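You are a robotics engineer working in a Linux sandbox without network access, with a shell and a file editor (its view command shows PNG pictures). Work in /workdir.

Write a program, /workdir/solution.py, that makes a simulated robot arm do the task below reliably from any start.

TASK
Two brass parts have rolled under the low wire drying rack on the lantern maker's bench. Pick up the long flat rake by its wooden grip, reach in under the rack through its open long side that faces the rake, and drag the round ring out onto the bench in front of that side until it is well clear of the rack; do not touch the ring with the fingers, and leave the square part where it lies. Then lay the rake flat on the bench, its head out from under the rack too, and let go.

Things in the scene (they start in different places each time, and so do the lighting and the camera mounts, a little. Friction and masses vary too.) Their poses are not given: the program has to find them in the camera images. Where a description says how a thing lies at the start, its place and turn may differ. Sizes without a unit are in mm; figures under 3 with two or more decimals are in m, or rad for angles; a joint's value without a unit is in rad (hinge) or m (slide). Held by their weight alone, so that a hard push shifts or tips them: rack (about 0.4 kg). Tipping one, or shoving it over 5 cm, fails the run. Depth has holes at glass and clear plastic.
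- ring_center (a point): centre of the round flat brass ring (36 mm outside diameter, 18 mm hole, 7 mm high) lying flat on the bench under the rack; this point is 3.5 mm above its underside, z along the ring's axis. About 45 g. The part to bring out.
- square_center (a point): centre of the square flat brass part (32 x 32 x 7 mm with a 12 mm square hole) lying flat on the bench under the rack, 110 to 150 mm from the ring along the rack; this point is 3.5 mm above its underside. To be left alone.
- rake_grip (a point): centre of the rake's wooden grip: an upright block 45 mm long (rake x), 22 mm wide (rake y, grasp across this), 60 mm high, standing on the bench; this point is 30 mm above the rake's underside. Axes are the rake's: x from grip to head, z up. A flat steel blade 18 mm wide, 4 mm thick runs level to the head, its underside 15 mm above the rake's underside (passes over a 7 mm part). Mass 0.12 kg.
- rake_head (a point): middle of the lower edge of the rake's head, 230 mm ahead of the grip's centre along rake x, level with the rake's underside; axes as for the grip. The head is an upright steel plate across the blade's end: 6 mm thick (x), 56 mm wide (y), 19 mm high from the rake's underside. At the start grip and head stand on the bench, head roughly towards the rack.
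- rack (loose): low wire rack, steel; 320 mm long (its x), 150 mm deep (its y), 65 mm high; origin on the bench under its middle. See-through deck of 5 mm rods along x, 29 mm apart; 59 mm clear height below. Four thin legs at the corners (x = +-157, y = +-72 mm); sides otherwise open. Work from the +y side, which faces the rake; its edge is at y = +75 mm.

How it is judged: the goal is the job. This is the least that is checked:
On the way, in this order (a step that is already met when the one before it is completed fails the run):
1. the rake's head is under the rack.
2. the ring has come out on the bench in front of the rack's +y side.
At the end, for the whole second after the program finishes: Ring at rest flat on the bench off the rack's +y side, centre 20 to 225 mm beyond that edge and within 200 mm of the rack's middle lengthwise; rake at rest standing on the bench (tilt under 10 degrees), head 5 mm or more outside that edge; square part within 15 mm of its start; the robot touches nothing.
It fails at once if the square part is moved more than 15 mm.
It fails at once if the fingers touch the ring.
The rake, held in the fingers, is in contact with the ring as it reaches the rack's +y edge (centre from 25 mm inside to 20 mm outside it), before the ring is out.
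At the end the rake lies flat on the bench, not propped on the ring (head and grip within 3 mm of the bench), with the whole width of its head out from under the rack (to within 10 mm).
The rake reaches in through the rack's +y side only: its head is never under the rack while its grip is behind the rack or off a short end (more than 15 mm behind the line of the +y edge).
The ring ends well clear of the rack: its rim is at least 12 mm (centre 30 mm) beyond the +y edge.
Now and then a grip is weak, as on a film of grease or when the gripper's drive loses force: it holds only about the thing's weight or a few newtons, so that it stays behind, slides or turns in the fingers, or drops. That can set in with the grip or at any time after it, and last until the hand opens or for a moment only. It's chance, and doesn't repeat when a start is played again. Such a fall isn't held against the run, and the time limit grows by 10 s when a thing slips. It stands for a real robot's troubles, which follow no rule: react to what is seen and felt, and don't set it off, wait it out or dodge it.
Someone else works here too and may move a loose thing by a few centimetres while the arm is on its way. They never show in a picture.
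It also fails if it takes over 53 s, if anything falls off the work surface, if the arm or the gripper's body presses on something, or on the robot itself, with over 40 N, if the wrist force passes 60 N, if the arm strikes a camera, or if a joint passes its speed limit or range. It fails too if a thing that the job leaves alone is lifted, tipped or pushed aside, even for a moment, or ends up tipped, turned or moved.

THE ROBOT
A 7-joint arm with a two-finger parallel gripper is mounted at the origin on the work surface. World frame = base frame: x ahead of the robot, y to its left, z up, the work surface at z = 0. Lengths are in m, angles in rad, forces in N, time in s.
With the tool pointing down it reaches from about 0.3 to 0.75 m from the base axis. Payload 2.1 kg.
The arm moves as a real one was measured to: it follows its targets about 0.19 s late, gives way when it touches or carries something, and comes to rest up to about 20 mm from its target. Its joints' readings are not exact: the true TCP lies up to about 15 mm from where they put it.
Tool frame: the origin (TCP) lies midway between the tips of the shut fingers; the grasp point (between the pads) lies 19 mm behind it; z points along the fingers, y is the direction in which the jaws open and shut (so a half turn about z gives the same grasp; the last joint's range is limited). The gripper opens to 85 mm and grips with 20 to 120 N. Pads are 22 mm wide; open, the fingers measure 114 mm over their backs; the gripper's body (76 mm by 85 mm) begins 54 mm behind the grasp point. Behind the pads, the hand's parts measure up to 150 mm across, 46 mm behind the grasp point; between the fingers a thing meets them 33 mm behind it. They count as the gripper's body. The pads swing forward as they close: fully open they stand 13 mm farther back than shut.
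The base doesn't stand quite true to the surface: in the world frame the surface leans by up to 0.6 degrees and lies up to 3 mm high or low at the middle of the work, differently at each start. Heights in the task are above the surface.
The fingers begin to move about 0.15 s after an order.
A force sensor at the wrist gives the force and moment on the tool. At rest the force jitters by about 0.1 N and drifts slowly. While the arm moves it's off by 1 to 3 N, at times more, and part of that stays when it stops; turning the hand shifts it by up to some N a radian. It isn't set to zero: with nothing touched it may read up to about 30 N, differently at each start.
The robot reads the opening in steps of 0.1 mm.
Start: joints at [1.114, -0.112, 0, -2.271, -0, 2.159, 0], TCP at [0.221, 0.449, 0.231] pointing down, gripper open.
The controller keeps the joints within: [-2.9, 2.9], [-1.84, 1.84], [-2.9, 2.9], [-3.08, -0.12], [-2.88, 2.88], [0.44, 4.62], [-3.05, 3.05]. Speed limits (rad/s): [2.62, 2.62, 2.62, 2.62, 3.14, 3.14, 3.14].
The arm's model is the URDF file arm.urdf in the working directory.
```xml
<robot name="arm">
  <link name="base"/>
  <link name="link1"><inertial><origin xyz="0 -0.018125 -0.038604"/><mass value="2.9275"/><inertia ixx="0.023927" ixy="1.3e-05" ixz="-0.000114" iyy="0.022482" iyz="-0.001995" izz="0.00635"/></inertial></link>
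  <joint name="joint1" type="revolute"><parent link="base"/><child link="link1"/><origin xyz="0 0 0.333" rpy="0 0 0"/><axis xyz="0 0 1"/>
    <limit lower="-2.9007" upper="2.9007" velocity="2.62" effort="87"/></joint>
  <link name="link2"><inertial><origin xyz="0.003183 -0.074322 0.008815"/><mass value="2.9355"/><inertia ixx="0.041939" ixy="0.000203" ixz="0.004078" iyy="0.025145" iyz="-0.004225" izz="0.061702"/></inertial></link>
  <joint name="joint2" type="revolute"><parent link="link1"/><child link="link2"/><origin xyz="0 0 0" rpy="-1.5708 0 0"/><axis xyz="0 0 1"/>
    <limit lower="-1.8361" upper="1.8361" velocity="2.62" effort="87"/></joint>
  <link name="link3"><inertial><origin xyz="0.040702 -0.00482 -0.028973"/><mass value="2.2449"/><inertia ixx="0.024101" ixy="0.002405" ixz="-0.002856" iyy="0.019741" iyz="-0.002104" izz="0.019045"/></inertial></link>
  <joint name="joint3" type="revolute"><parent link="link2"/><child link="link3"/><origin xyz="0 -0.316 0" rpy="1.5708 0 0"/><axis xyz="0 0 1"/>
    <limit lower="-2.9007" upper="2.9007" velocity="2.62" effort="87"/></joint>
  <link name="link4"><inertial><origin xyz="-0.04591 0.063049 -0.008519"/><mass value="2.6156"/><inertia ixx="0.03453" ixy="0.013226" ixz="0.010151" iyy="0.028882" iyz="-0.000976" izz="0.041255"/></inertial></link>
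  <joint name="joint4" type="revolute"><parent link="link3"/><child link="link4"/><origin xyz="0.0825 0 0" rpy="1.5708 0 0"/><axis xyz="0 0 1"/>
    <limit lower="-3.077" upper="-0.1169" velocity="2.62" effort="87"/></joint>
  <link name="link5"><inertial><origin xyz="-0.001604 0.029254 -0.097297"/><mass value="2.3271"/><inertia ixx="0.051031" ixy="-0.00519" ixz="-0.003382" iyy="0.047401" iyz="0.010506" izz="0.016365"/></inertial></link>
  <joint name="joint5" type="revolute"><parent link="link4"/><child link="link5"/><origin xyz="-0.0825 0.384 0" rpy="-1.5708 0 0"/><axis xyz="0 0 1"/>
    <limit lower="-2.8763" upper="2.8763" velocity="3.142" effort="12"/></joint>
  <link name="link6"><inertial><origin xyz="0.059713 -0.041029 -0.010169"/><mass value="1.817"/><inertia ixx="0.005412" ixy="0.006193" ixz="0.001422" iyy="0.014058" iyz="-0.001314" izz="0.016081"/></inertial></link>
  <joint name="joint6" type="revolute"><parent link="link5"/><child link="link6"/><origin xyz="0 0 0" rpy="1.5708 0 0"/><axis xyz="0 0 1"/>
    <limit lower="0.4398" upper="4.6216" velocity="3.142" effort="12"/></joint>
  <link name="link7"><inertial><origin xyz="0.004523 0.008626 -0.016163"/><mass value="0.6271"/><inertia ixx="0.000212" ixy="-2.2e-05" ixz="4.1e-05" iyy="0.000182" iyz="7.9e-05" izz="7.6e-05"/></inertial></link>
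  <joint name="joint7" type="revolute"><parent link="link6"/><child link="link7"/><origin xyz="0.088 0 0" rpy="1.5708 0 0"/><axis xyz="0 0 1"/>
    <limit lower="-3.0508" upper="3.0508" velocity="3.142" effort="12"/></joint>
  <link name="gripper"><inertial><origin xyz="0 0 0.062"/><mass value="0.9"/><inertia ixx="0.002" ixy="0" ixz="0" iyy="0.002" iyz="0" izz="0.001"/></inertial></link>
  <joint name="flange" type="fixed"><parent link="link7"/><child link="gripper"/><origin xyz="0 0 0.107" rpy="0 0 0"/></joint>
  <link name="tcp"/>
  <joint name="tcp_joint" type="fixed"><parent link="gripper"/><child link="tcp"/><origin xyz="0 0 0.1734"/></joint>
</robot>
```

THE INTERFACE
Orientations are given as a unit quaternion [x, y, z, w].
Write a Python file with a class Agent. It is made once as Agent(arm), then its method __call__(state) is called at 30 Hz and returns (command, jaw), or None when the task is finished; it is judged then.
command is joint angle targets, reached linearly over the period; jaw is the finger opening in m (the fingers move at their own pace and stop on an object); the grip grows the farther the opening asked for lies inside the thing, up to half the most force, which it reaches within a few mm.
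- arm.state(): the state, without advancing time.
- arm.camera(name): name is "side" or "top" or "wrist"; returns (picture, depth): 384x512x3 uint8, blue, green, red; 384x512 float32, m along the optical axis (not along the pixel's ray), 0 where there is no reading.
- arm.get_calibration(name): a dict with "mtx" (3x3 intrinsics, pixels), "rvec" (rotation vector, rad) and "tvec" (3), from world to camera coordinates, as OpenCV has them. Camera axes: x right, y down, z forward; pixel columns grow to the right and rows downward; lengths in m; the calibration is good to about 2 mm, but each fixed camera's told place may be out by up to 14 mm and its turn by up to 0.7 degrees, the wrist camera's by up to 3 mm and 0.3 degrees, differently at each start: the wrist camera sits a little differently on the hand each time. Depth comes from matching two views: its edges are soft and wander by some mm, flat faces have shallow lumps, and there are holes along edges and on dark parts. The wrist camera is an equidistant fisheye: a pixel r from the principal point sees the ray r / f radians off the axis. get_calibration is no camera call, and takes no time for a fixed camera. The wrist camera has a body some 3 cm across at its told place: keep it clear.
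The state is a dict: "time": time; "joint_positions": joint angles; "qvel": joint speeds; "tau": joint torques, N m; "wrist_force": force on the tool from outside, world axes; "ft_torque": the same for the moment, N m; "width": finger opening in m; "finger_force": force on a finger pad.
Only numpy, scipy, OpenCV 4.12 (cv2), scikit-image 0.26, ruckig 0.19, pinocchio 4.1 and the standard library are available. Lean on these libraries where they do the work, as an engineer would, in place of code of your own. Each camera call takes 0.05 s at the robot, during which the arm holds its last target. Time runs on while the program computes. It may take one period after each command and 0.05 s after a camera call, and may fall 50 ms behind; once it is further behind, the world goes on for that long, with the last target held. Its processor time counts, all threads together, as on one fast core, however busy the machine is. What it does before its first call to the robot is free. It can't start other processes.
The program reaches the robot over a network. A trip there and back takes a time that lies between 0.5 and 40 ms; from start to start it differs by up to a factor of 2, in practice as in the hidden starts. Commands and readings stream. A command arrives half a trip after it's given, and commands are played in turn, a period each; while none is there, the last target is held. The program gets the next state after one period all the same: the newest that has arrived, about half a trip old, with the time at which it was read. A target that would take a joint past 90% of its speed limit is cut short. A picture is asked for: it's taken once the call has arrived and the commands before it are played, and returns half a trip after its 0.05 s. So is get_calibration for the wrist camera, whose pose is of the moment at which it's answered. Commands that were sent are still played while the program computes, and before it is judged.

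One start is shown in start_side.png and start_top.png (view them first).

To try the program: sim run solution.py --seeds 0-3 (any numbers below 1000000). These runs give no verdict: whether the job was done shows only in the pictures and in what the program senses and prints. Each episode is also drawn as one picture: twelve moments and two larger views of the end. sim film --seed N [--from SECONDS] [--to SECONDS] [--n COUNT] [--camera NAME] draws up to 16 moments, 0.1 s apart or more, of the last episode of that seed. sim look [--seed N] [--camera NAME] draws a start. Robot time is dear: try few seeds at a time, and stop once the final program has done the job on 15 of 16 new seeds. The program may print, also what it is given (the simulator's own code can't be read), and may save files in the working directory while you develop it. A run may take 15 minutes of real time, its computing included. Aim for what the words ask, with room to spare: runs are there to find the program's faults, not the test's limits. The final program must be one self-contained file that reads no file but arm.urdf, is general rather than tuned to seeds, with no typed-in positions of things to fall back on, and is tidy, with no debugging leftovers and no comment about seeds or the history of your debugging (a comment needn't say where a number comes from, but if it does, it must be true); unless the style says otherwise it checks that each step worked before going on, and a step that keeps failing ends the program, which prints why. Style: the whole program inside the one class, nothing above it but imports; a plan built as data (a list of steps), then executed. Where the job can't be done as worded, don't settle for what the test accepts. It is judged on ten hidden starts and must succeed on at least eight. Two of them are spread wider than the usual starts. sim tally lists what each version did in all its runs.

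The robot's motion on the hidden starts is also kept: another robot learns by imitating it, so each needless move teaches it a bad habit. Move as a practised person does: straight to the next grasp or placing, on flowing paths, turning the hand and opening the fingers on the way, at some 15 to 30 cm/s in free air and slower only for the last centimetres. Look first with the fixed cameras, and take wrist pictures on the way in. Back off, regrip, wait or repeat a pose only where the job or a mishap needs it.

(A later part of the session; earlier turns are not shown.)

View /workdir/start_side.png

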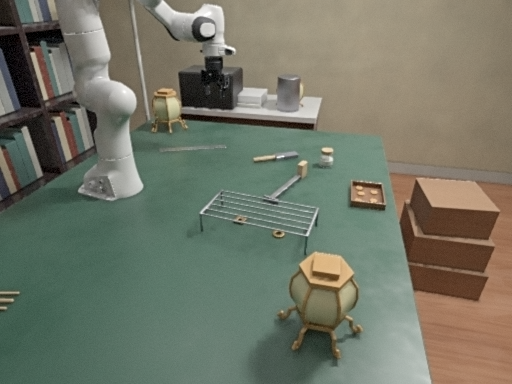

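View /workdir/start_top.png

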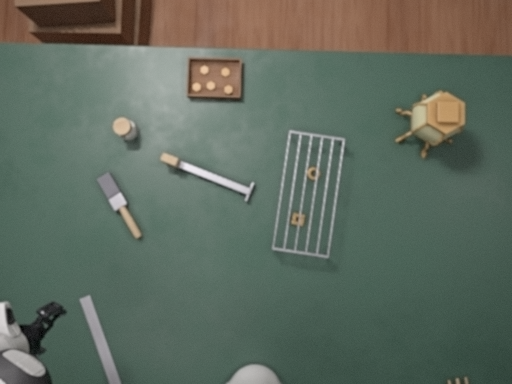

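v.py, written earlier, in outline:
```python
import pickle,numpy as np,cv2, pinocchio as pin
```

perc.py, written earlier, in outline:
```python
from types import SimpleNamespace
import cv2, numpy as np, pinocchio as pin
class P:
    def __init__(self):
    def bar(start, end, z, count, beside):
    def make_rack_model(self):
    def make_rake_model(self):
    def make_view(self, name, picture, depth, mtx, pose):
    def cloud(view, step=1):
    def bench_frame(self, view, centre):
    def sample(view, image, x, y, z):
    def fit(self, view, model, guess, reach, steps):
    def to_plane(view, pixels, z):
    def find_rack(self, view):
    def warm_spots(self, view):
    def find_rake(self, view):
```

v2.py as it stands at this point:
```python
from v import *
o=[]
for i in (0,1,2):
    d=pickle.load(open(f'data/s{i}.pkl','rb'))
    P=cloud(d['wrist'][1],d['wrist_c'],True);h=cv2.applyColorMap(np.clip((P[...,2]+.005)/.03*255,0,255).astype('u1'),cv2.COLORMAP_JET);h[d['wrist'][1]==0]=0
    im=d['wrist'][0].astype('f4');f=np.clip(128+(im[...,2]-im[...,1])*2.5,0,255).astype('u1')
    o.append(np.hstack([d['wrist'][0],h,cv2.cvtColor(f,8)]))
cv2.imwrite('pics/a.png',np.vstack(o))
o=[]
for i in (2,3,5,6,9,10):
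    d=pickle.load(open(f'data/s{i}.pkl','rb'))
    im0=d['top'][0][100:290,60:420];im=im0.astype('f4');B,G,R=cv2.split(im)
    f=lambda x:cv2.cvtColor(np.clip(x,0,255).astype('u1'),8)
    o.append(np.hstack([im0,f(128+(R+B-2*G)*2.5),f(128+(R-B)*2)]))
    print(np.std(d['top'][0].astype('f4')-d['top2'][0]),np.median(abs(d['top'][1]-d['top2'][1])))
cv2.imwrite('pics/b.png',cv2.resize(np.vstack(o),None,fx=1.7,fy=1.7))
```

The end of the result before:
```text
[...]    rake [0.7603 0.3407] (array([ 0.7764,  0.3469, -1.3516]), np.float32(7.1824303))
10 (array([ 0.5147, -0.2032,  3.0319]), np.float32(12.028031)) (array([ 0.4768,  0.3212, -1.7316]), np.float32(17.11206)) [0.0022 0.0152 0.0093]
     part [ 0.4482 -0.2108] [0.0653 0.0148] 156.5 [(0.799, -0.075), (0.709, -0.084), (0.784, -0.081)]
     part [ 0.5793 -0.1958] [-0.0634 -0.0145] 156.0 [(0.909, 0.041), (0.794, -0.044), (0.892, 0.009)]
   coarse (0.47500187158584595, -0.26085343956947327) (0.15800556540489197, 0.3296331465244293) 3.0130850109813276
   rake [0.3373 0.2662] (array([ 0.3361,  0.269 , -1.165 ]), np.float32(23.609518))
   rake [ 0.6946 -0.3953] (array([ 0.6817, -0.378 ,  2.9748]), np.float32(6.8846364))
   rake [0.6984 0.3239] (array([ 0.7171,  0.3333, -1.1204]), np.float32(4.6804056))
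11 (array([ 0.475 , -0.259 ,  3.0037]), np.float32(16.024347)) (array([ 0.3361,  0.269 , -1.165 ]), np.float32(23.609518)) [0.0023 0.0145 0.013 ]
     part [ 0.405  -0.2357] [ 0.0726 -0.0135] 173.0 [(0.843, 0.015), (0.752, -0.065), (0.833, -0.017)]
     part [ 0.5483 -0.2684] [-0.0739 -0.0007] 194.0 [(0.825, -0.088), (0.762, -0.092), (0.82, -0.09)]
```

```bash
cd /workdir; cat > ident.py <<'E'
import numpy as np, pickle, pinocchio as pin
class Agent:
    def __init__(s, arm):
        s.arm=arm; s.m=pin.buildModelFromUrdf('arm.urdf'); s.d=s.m.createData(); s.f=s.m.getFrameId('tcp'); s.g=s.run(); s.log=[]; s.pics=[]
    def ik(s,p,q):
        T=pin.SE3(pin.rpy.rpyToMatrix(np.pi,0,p[3]),p[:3].copy())
        for _ in range(3):
            J=pin.computeFrameJacobian(s.m,s.d,q,s.f); pin.framesForwardKinematics(s.m,s.d,q)
            e=pin.log6(s.d.oMf[s.f].inverse()*T).vector; Ji=np.linalg.pinv(J)
            n=np.zeros(7);n[2]=-0.2*q[2]
            q=q+Ji@e+(np.eye(7)-Ji@J)@n
        return q
    def pic(s,n='wrist'):
        a=s.st; im=s.arm.camera(n); b=s.arm.state(); s.pics.append((n,im,a,b))
    def run(s):
        q=s.st['joint_positions'].copy(); pin.framesForwardKinematics(s.m,s.d,q);T=s.d.oMf[s.f]
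        p=np.r_[T.translation,np.arctan2(T.rotation[1,0],T.rotation[0,0])]
        s.cal=s.arm.get_calibration('wrist'); s.q0=q.copy()
        y=-1.3776+np.pi
        for goal,dur,hold,shots in [((.515,.257,.17,y),1.9,.7,(32,40,48)),((.515,.257,.10,y),.7,.7,(14,)),((.515,.257,.12,y),.4,.5,()),((.69,.155,.12,1.42),1.3,.6,(10,20)),((.67,.02,.12,1.42),1.0,.6,()),((.67,.02,.10,1.42),.8,.6,()),((.69,.19,.10,1.42),1.8,.6,()),((.69,.19,.095,1.42),.5,.6,()),((.45,.0,.12,1.6),1.6,.6,()),((.45,.15,.12,1.6),1.6,.6,())]:
            goal=np.array(goal);n=int(dur*30)
            for k in range(1,n+1):
                u=k/n;u=u**3*(10-15*u+6*u*u);q=s.ik(p+(goal-p)*u,q); yield q
                if k in shots: s.pic()
            p=goal
            for k in range(int(hold*30)): yield q
            s.pic()
    def __call__(s, st):
        s.st=st; q=next(s.g,None)
        if q is None:
            pickle.dump((s.log,s.pics,s.cal,s.q0),open('data/ident.pkl','wb')); return None
        s.log.append((s.arm.state(),q)); return q,0.085
E
sim run ident.py --seeds 0
cat > an.py <<'E'
from v import *
import matplotlib; matplotlib.use('Agg'); import matplotlib.pyplot as plt
log,pics,cal,q0=pickle.load(open('data/ident.pkl','rb'))
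t=np.array([l[0]['time'] for l in log]);g=lambda k:np.array([l[0][k] for l in log]);q=g('joint_positions');c=np.array([l[1] for l in log])
def fk(q):
    pin.framesForwardKinematics(m,D,q);return D.oMf[m.getFrameId('tcp')].copy()
cd=np.array([np.interp(t-.19,t,c[:,j]) for j in range(7)]).T
f,a=plt.subplots(6,2,figsize=(20,16));a=a.T.ravel()
for j in range(7):
    a[j].plot(t,(cd-q)[:,j]);a[j].plot(t,g('qvel')[:,j]*.03);a[j].grid();a[j].set_title(f'j{j+1}')
a[7].plot(t,[fk(x).translation-fk(y).translation for x,y in zip(q,cd)]);a[8].plot(t,[pin.log3(fk(x).rotation@fk(y).rotation.T) for x,y in zip(q,cd)])
a[9].plot(t,g('wrist_force')-g('wrist_force')[0]);a[10].plot(t,g('ft_torque')-g('ft_torque')[0]);a[11].plot(t[1:],np.diff(t))
for x in a:x.grid(True)
plt.tight_layout();plt.savefig('pics/a.png',dpi=90)
cv2.imwrite('pics/b.png',np.vstack([np.hstack([p[1][0] for p in pics[i:i+3]]) for i in (0,3,6)]))
print([(p[2]['time'],p[3]['time']) for p in pics])
E
python an.py
```

```text
seed 0: ran (20.33 s)
  peaks (forces smoothed over 0.04 s; joint_speed as a share of its limit): {'wrist_N': 1.83, 'joint_speed': 0.47}
seed 0 drawn, picture: /workdir/pics/film_13_0.png
1 run
Traceback (most recent call last):
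  File "/workdir/an.py", line 2, in <module>
    import matplotlib; matplotlib.use('Agg'); import matplotlib.pyplot as plt
    ^^^^^^^^^^^^^^^^^
ModuleNotFoundError: No module named 'matplotlib'
```

```bash
cd /workdir; cat > pl.py <<'E'
import numpy as np,cv2
C=[(0,0,220),(0,150,0),(220,0,0),(0,140,200),(160,0,160),(120,120,0),(0,0,0)]
def plot(t,panels,fn,cols=2,W=950,H=230,marks=()):
    ims=[]
    for name,y in panels:
        y=np.asarray(y,float).reshape(len(t),-1);im=np.full((H,W,3),255,'u1');lo,hi=np.nanmin(y),np.nanmax(y)+1e-9
        X=lambda x:(60+(x-t[0])/(t[-1]-t[0])*(W-65));Y=lambda v:H-15-(v-lo)/(hi-lo)*(H-30)
        st=10**np.floor(np.log10((hi-lo)/2));st*=1 if (hi-lo)/st<8 else 2 if (hi-lo)/st<14 else 5
        for v in np.arange(np.ceil(lo/st),hi/st)*st:
            cv2.line(im,(60,int(Y(v))),(W,int(Y(v))),(215,)*3 if abs(v)>1e-9 else (120,)*3);cv2.putText(im,'%.4g'%v,(0,int(Y(v))+4),0,.4,(0,0,0))
        for s in range(int(np.ceil(t[0])),int(t[-1])+1):
            cv2.line(im,(int(X(s)),0),(int(X(s)),H),(215,)*3);cv2.putText(im,str(s),(int(X(s)),H-2),0,.4,(0,0,0))
        for s in marks: cv2.line(im,(int(X(s)),0),(int(X(s)),H),(255,200,120))
        for k in range(y.shape[1]):
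            ok=np.isfinite(y[:,k]);cv2.polylines(im,[np.c_[X(t[ok]),Y(y[ok,k])].astype('i4')],False,C[k],1,cv2.LINE_AA)
        cv2.putText(im,name,(70,12),0,.5,(0,0,0));ims.append(im)
    while len(ims)%cols:ims.append(im*0+255)
    n=len(ims)//cols
    cv2.imwrite(fn,np.hstack([np.vstack(ims[i*n:i*n+n]) for i in range(cols)]))
E
cat > an.py <<'E'
from v import *
from pl import plot
log,pics,cal,q0=pickle.load(open('data/ident.pkl','rb'))
t=np.array([l[0]['time'] for l in log]);g=lambda k:np.array([l[0][k] for l in log]);q=g('joint_positions');c=np.array([l[1] for l in log])
def fk(q):
    pin.framesForwardKinematics(m,D,q);return D.oMf[m.getFrameId('tcp')].copy()
cd=np.array([np.interp(t-.19,t,c[:,j]) for j in range(7)]).T
if __name__=='__main__':
  P=[(f'j{j+1} err, vel*.03',np.c_[(cd-q)[:,j],g('qvel')[:,j]*.03]) for j in range(7)]
  P+=[('pos',[fk(x).translation-fk(y).translation for x,y in zip(q,cd)]),('rot',[pin.log3(fk(x).rotation@fk(y).rotation.T) for x,y in zip(q,cd)]),('F',g('wrist_force')-g('wrist_force')[0]),('M',g('ft_torque')-g('ft_torque')[0]),('dt',np.r_[0,np.diff(t)])]
  plot(t,P,'pics/a.png')
  cv2.imwrite('pics/b.png',np.vstack([np.hstack([p[1][0] for p in pics[i:i+3]]) for i in (0,3,6)]))
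  print([(p[2]['time'],p[3]['time']) for p in pics])
E
python an.py
```

View /workdir/pics/a.png

View /workdir/pics/b.png

```text
[(1.0833, 1.1583), (1.425, 1.5083), (1.775, 1.8583), (2.8583, 2.9417), (3.4083, 3.4833), (4.4167, 4.5), (5.4, 5.4833), (5.8167, 5.9), (6.2333, 6.3083), (7.5417, 7.625), (9.225, 9.3083), (10.7083, 10.7917), (13.1917, 13.2667), (14.3667, 14.45), (16.65, 16.7333), (18.9333, 19.0167)]
```

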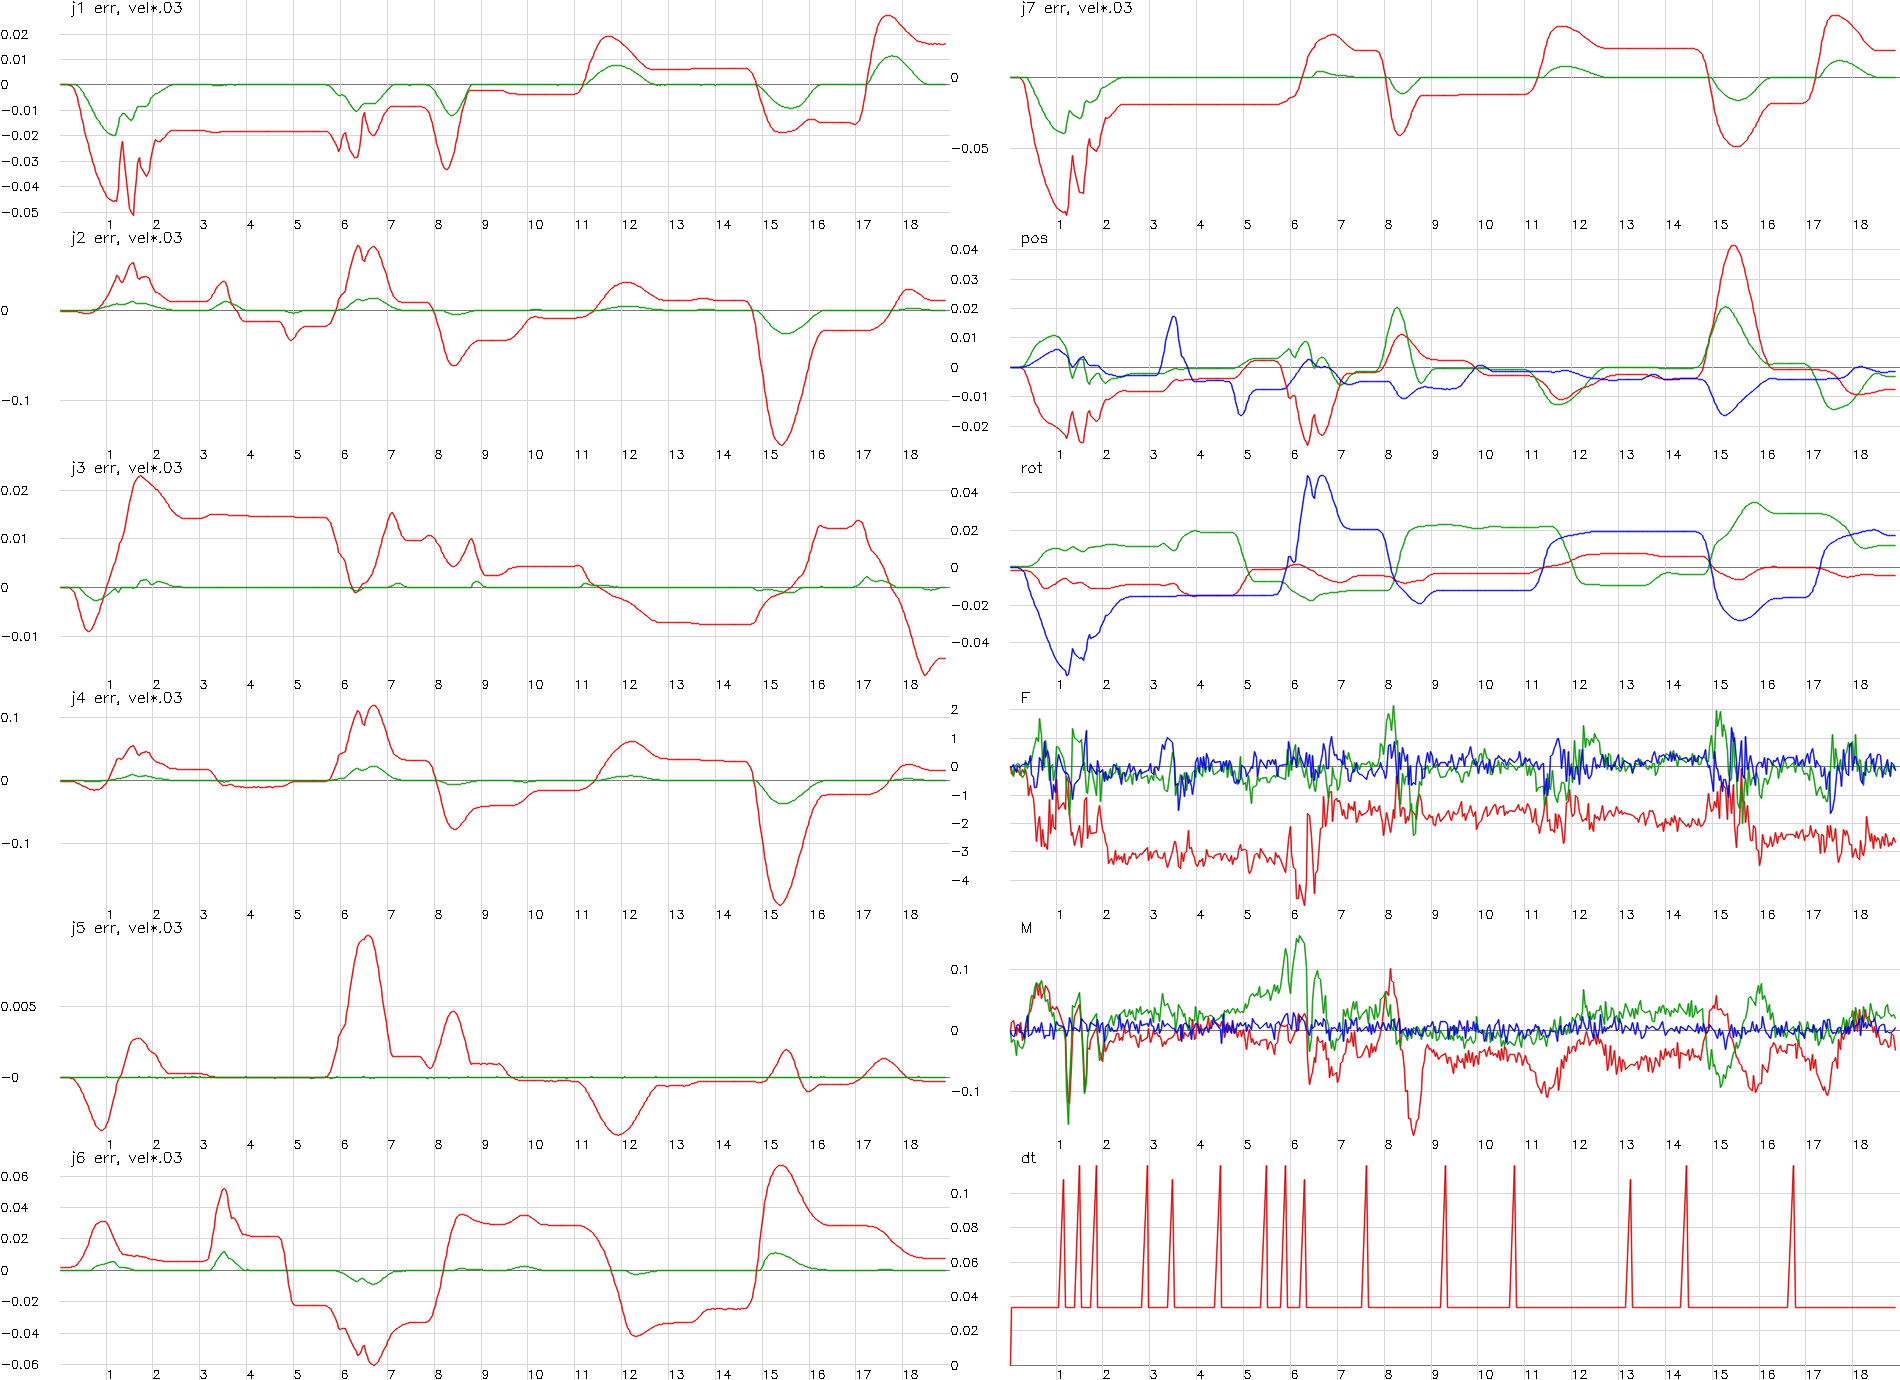

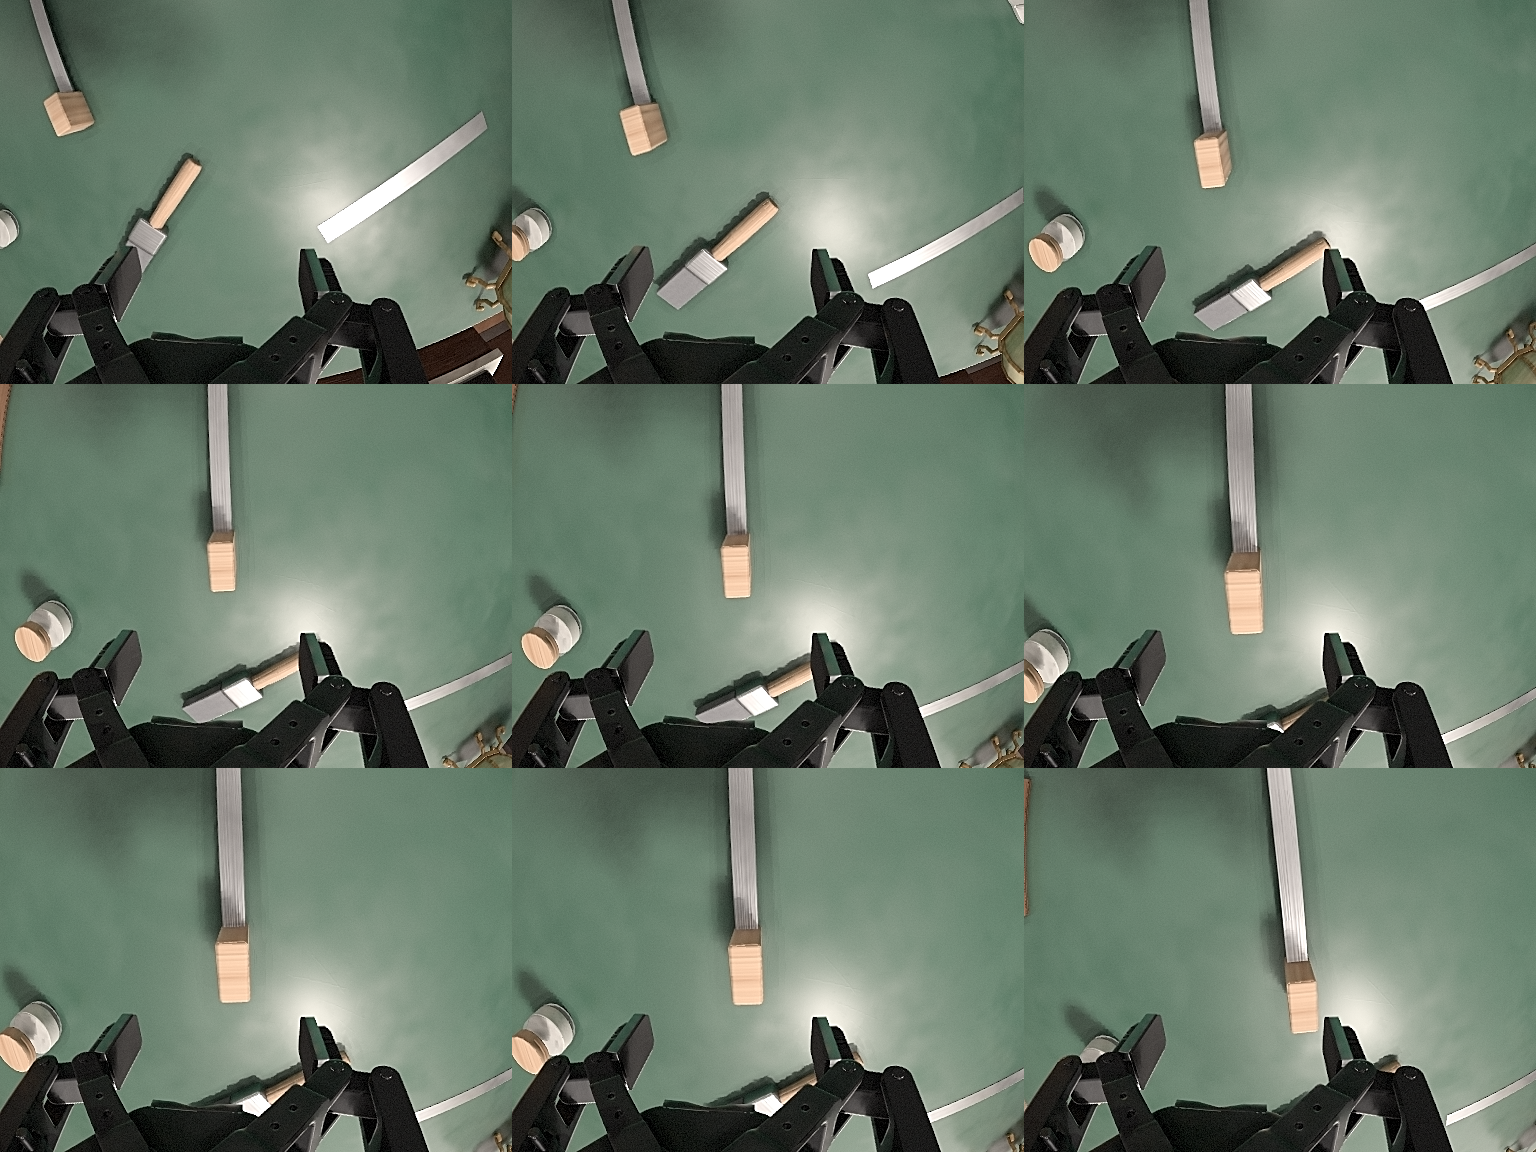

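```bash
cd /workdir; cat > fitm.py <<'E'
from an import *
from scipy.optimize import least_squares
fid=m.getFrameId('tcp');qd=g('qvel');tau=g('tau')
G=np.array([pin.computeGeneralizedGravity(m,D,x).copy() for x in q])
qdd=np.gradient(qd,t,axis=0)
I=np.array([pin.rnea(m,D,a,b,cc).copy() for a,b,cc in zip(q,qd,qdd)])
# command timeline: command k runs t[k]..t[k]+1/30
tt=np.c_[t,t+1/30-1e-6].ravel();cc=np.c_[np.vstack([c[:1],c[:-1]]),c].reshape(-1,7)
cmd=lambda x:np.array([np.interp(x,tt,cc[:,j]) for j in range(7)]).T
J0=np.array([pin.computeFrameJacobian(m,D,x,fid,pin.LOCAL).copy() for x in q])
def res(p):
    kq,kd,fr,kx,kr,dx,dr,dl,off=p[:7],p[7:14],p[14:21],*p[21:27]
    J=J0.copy();J[:,:3]+=np.cross(J0[:,3:],[0,0,-off],axis=1)
    e=cmd(t-dl)-q
    w=np.einsum('nij,nj->ni',J,e)*np.repeat([kx,kr],3)-np.einsum('nij,nj->ni',J,qd)*np.repeat([dx,dr],3)
    u=kq*e-kd*qd+np.einsum('nij,ni->nj',J,w)
    return u
if __name__=='__main__':
  p0=np.r_[40,30,50,25,35,25,10,4,6,5,5,3,2,1,[.3]*7,400,15,37,2,.03,.17]
  mv=abs(qd)>.015
  prior=lambda p:(p-p0)/p0*.05
  r=least_squares(lambda p:np.r_[((res(p)-(I-G)-p[14:21]*np.sign(qd))[mv]),prior(p)],p0,loss='soft_l1',f_scale=.1)
  print(r.x,r.fun.std());u=res(r.x)
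  plot(t,[(f'j{j+1} u-I, tau-I, fr',np.c_[(u-I+G)[:,j],(tau-I)[:,j],r.x[14+j]*np.sign(qd[:,j])*mv[:,j]]) for j in range(7)],'pics/a.png')
E
python fitm.py
cat > an2.py <<'E'
from an import *
from perc import P
p=P();X=fk(q0).inverse()*pin.SE3(cv2.Rodrigues(cal['rvec'])[0],cal['tvec']).inverse()
ts=np.array(sorted([(l[0]['time'],*l[0]['joint_positions']) for l in log]+[(x[2]['time'],*x[2]['joint_positions']) for x in pics]))
for n,im,a,b in pics:
  for back in (0,.025,.05):
    qq=np.array([np.interp(b['time']-back,ts[:,0],ts[:,1+j]) for j in range(7)]);T=fk(qq)
    v=p.make_view('wrist',*im,cal['mtx'],T*X);B=p.bench_frame(v,T.translation[:2]);v.pose=B.inverse()*v.pose
    C=p.cloud(v);k=(v.depth>0)&(abs(C[...,2]-.06)<.006)&(v.warm>25)&(np.linalg.norm(C[...,:2]-[.515,.257],axis=2)<.06)
    k2=(v.depth>0)&(abs(C[...,2]-.019)<.007)&(v.pale>-10)&(np.linalg.norm(C[...,:2]-[.535,.16],axis=2)<.05)
    print(round(b['time'],2),back,T.translation,'bench',B.translation[2].round(4),B.rotation[:2,2],np.array(cv2.minAreaRect(C[k][:,:2].copy())[0]) if k.any() else '',np.array(cv2.minAreaRect(C[k][:,:2].copy())[1]) if k.any() else '',(np.median(C[k][:,2]).round(4),np.median(C[k2][:,2]).round(4)) if k.any() and k2.any() else '')
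    if abs(b['qvel']).max()<.02:break
E
python an2.py
```

View /workdir/pics/a.png

```text
1.16 0 [0.3554 0.3543 0.2029] bench -0.0004 [-0.0285 -0.0065] [0.5289 0.2517] [0.0247 0.043 ] (np.float32(0.0589), np.float32(0.0185))
1.16 0.025 [0.3487 0.3598 0.2047] bench 0.0019 [-0.0284 -0.0056] [0.5206 0.2544] [0.0247 0.043 ] (np.float32(0.0589), np.float32(0.0185))
1.16 0.05 [0.3419 0.3651 0.2065] bench 0.0042 [-0.0284 -0.0047] [0.5121 0.257 ] [0.0247 0.043 ] (np.float32(0.0589), np.float32(0.0185))
1.51 0 [0.4265 0.3009 0.1858] bench 0.0001 [-0.029  -0.0027] [0.5267 0.2484] [0.0224 0.0422] (np.float32(0.059), np.float32(0.0187))
1.51 0.025 [0.4215 0.3042 0.1866] bench 0.0013 [-0.0287 -0.0021] [0.5209 0.2503] [0.0224 0.0422] (np.float32(0.059), np.float32(0.0187))
1.51 0.05 [0.4166 0.3074 0.1874] bench 0.0025 [-0.0284 -0.0015] [0.5152 0.2522] [0.0224 0.0422] (np.float32(0.059), np.float32(0.0186))
1.86 0 [0.4802 0.2656 0.1741] bench 0.0 [-0.0282  0.001 ] [0.5211 0.2477] [0.022  0.0451] (np.float32(0.0591), np.float32(0.0186))
1.86 0.025 [0.4771 0.2675 0.1748] bench 0.0009 [-0.0283  0.0014] [0.5179 0.2492] [0.022  0.0451] (np.float32(0.0591), np.float32(0.0186))
1.86 0.05 [0.4739 0.2693 0.1755] bench 0.0017 [-0.0284  0.0017] [0.5146 0.2506] [0.022  0.0451] (np.float32(0.0591), np.float32(0.0186))
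2.94 0 [0.5068 0.2548 0.1672] bench 0.0011 [-0.0284  0.0034] [0.5155 0.2488] [0.0215 0.0445] (np.float32(0.0591), np.float32(0.0186))
3.48 0 [0.5102 0.2564 0.1458] bench -0.0058 [-0.0287  0.0032] [0.5152 0.2492] [0.022  0.0445] (np.float32(0.0591), np.float32(0.0186))
3.48 0.025 [0.5098 0.2562 0.1493] bench -0.002 [-0.0282  0.0034] [0.5147 0.249 ] [0.022  0.0445] (np.float32(0.0591), np.float32(0.0186))
3.48 0.05 [0.5094 0.256  0.1529] bench 0.0019 [-0.0277  0.0035] [0.5142 0.2487] [0.022  0.0445] (np.float32(0.0591), np.float32(0.0186))
4.5 0 [0.5112 0.2566 0.0953] bench 0.0003 [-0.0278  0.0024] [0.5132 0.2507] [0.0212 0.0469] (np.float32(0.0592), np.float32(0.0187))
5.48 0 [0.5172 0.2599 0.1123] bench 0.0004 [-0.0277  0.0024] [0.5136 0.2504] [0.0208 0.0458] (np.float32(0.0592), np.float32(0.0187))
5.9 0 [0.5197 0.2563 0.1128] bench 0.0003 [-0.0287  0.0025] [0.5152 0.248 ] [0.0207 0.046 ] (np.float32(0.0592), np.float32(0.0187))
5.9 0.025 [0.5191 0.257  0.1127] bench 0.0004 [-0.0284  0.0026] [0.5146 0.2488] [0.0207 0.046 ] (np.float32(0.0592), np.float32(0.0187))
5.9 0.05 [0.5185 0.2578 0.1125] bench 0.0004 [-0.0281  0.0027] [0.514  0.2495] [0.0207 0.046 ] (np.float32(0.0592), np.float32(0.0187))
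6.31 0 [0.5617 0.2243 0.1216] bench 0.0007 [-0.028  0.006] [0.5221 0.2435] [0.0206 0.0453] (np.float32(0.0592), np.float32(0.0186))
6.31 0.025 [0.557  0.2275 0.1211] bench 0.0004 [-0.0277  0.0057] [0.5172 0.2464] [0.0206 0.0453] (np.float32(0.0592), np.float32(0.0186))
6.31 0.05 [0.5522 0.2307 0.1206] bench 0.0001 [-0.0275  0.0054] [0.5123 0.2493] [0.0206 0.0453] (np.float32(0.0592), np.float32(0.0186))
7.62 0 [0.6884 0.1535 0.1152] bench -0.0016 [-0.0272  0.0152] [0.5137 0.2447] [0.0235 0.0501] (np.float32(0.0589), np.float32(0.0186))
9.31 0 [0.6724 0.0196 0.1126] bench -0.0011 [-0.0225  0.0189]   
10.79 0 [0.6671 0.0194 0.0985] bench -0.0012 [-0.0225  0.0182]   
13.27 0 [0.6875 0.1901 0.0958] bench -0.0019 [-0.0283  0.0143] [0.514  0.2453] [0.025  0.0471] (np.float32(0.059), np.float32(0.0185))
14.45 0 [0.6862 0.1897 0.091 ] bench -0.0019 [-0.0282  0.0142] [0.5144 0.2456] [0.0251 0.0471] (np.float32(0.059), np.float32(0.0185))
16.73 0 [0.4491 0.0013 0.116 ] bench 0.0024 [-0.0208  0.0086]   
19.02 0 [0.4425 0.1467 0.1184] bench 0.0023 [-0.0246  0.0029] [0.5118 0.2442] [0.0232 0.0583] (np.float32(0.0589), np.float32(0.0186))
Traceback (most recent call last):
  File "/workdir/fitm.py", line 22, in <module>
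    r=least_squares(lambda p:np.r_[((res(p)-(I-G)-p[14:21]*np.sign(qd))[mv]),prior(p)],p0,loss='soft_l1',f_scale=.1)
  File "/workdir/fitm.py", line 22, in <lambda>
    r=least_squares(lambda p:np.r_[((res(p)-(I-G)-p[14:21]*np.sign(qd))[mv]),prior(p)],p0,loss='soft_l1',f_scale=.1)
                                     ~~~^^^
  File "/workdir/fitm.py", line 13, in res
    J=J0.copy();J[:,:3]+=np.cross(J0[:,3:],[0,0,-off],axis=1)
                         ~~~~~~~~^^^^^^^^^^^^^^^^^^^^^^^^^^^^
numpy.exceptions.AxisError: axisb: axis 1 is out of bounds for array of dimension 1
```

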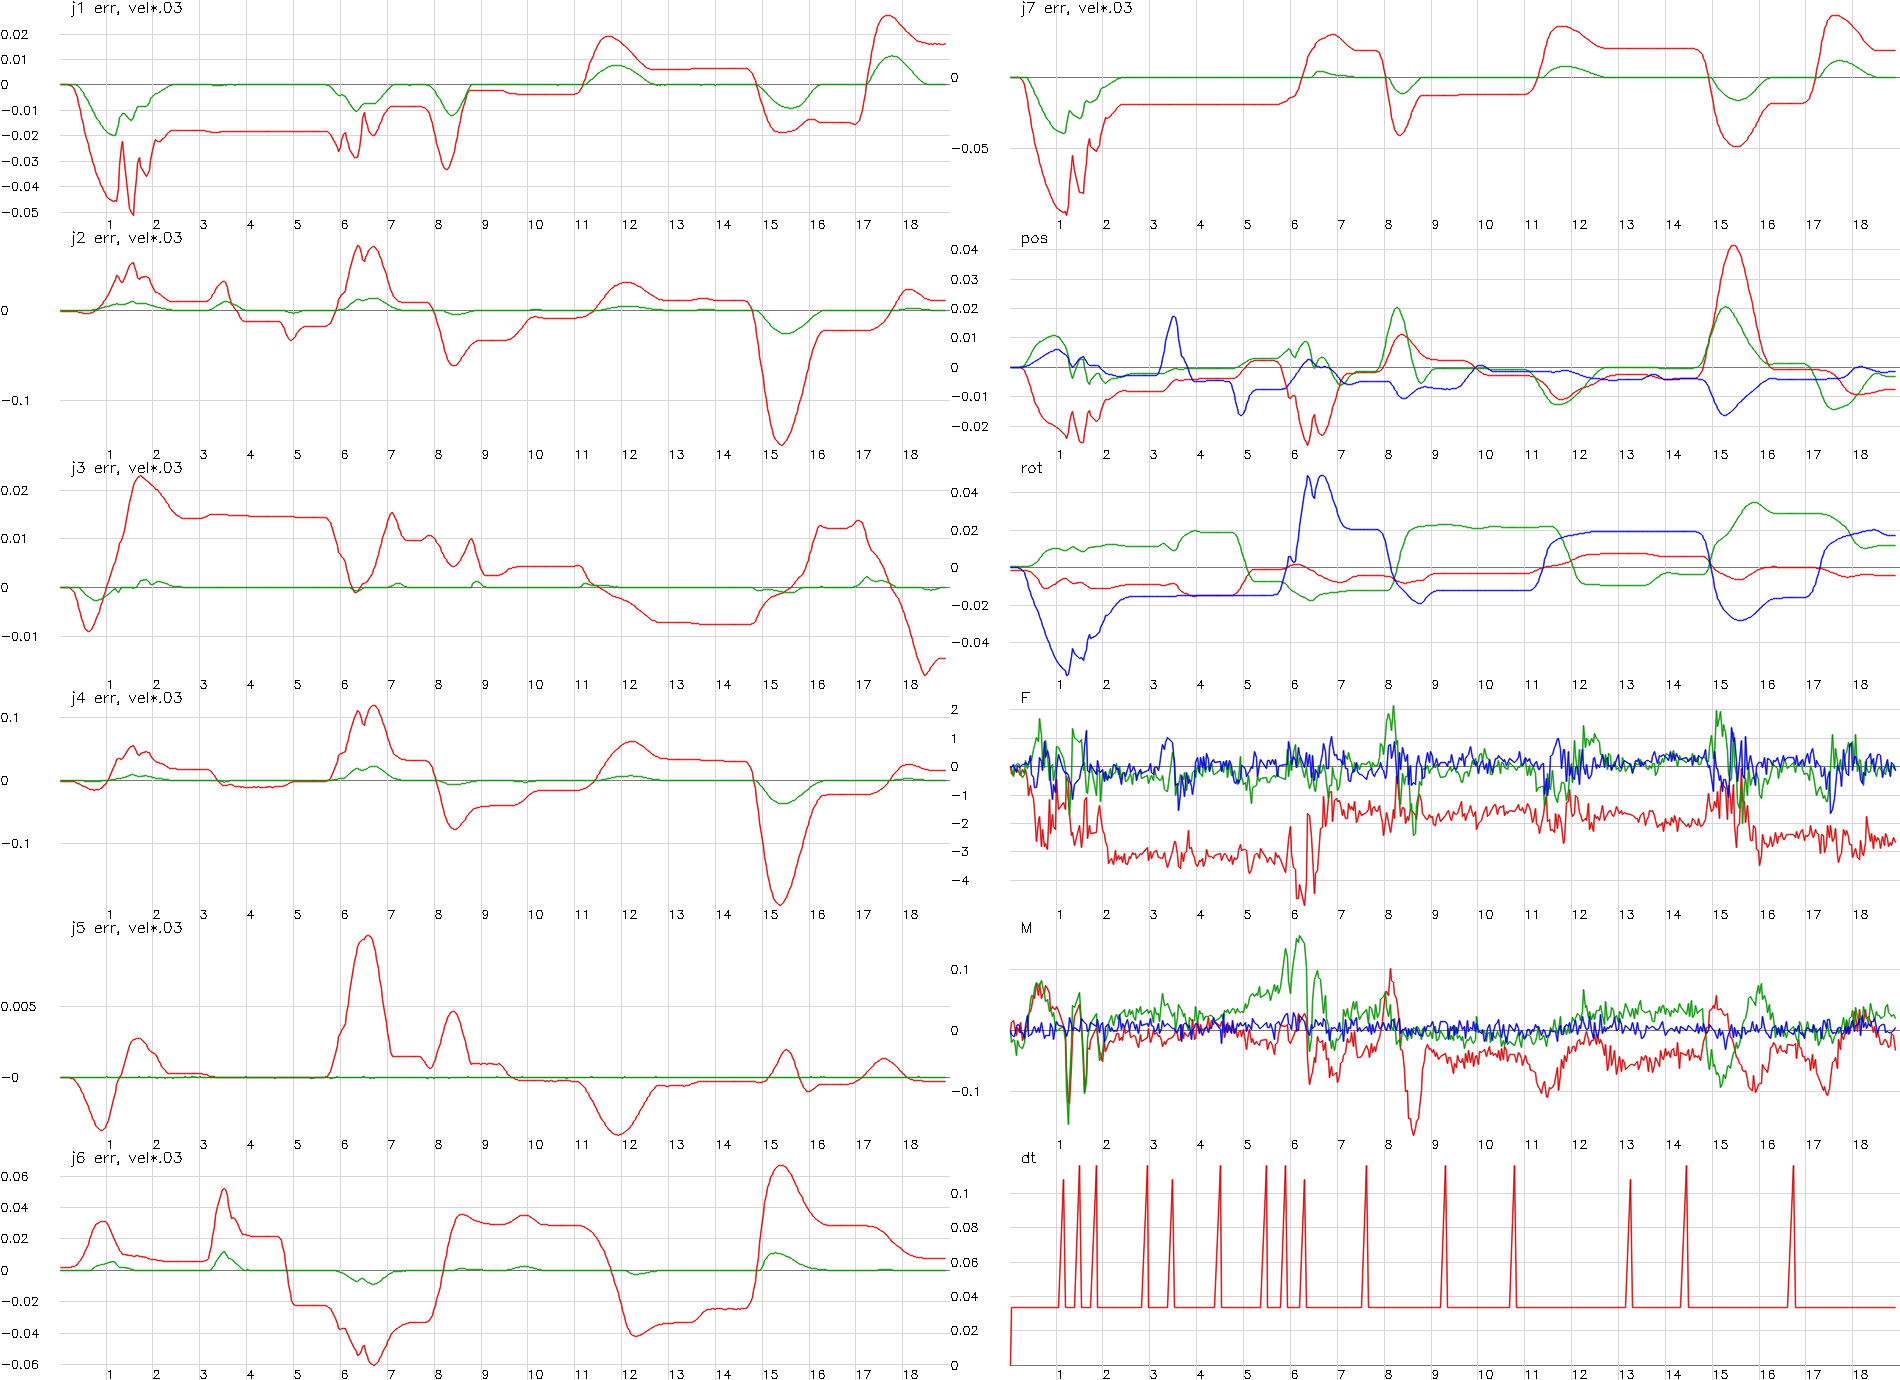

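```bash
cd /workdir; sed -i 's/,axis=1)$/,axisa=1,axisc=1)/' fitm.py; python fitm.py
```

View /workdir/pics/a.png

```text
[ 65.2969  13.804   62.3707   9.3421  35.       0.2959   0.2492  10.3154
   4.8739   3.3451   2.4796   3.       0.1407   0.2659   1.1915   0.0582
   0.5736   0.4063   0.3     -0.0789  -0.0551 116.2683  -2.1613  11.3457
  -0.8322   0.0511   0.2478] 0.4089442796736476
```

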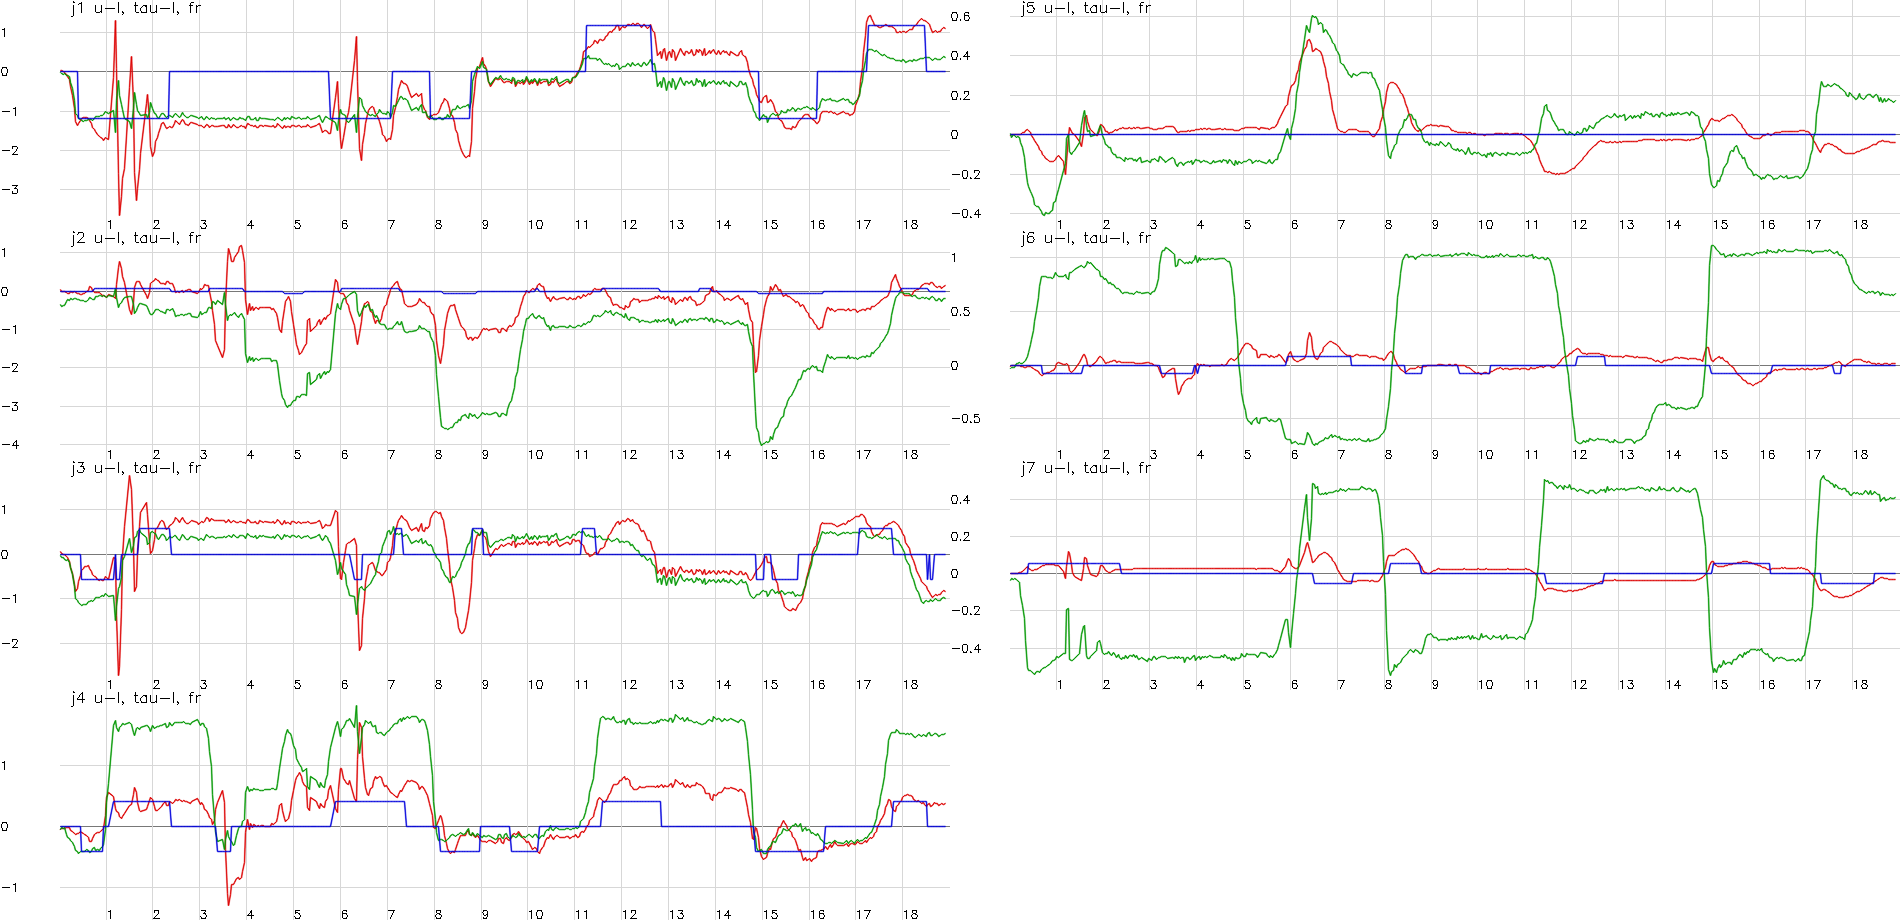

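```bash
cd /workdir; cat > fitm2.py <<'E'
from fitm import *
p0=np.r_[40,30,50,25,35,25,10,4,6,5,5,3,2,1,[.3]*7,400,15,37,2,.03,.17,[0.1]*7]
ok=np.r_[True,np.diff(t)<.04];ok&=np.roll(ok,-1)&np.roll(ok,1)
r=least_squares(lambda p:np.r_[(res(p)+p[27:]-(tau-G))[ok].ravel(),(p-p0)/p0*.02],p0,loss='soft_l1',f_scale=.1)
p=r.x;print(p[:7],p[7:14],p[21:27],p[27:],r.fun.std());u=res(p)+p[27:]
for j in range(7):
    k=abs(qd[:,j])>.02
    if k.sum()>5: print(j,np.linalg.lstsq(np.c_[np.sign(qd[k,j]),qd[k,j],qdd[k,j],np.ones(k.sum())],(tau-I)[k,j],rcond=None)[0])
plot(t,[(f'j{j+1}',np.c_[u[:,j],(tau-G)[:,j]]) for j in range(7)],'pics/a.png')
E
python fitm2.py
```

View /workdir/pics/a.png

```text
[37.9792 30.2446 48.6512 25.1218 35.2188 25.2441 10.4533] [ 4.7697  6.6617  4.3271  5.5949 -0.3508  1.9365  0.9996] [399.165   14.5374  35.8573   1.9053   0.1088   0.1728] [-0.2243  0.0066 -0.0557 -0.1444 -0.0072 -0.0377 -0.0374] 0.04632093759246814
0 [ 0.7131 -0.1502  0.1495 -0.3918]
1 [ 1.3116 -0.1161  0.4624 -1.7471]
2 [ 0.6488  0.7336  0.2813 -0.2642]
3 [ 0.9372 -0.0877  0.0669  0.7169]
5 [0.8329 0.0717 0.035  0.1444]
6 [ 0.4572 -0.0185  0.0355  0.0005]
```

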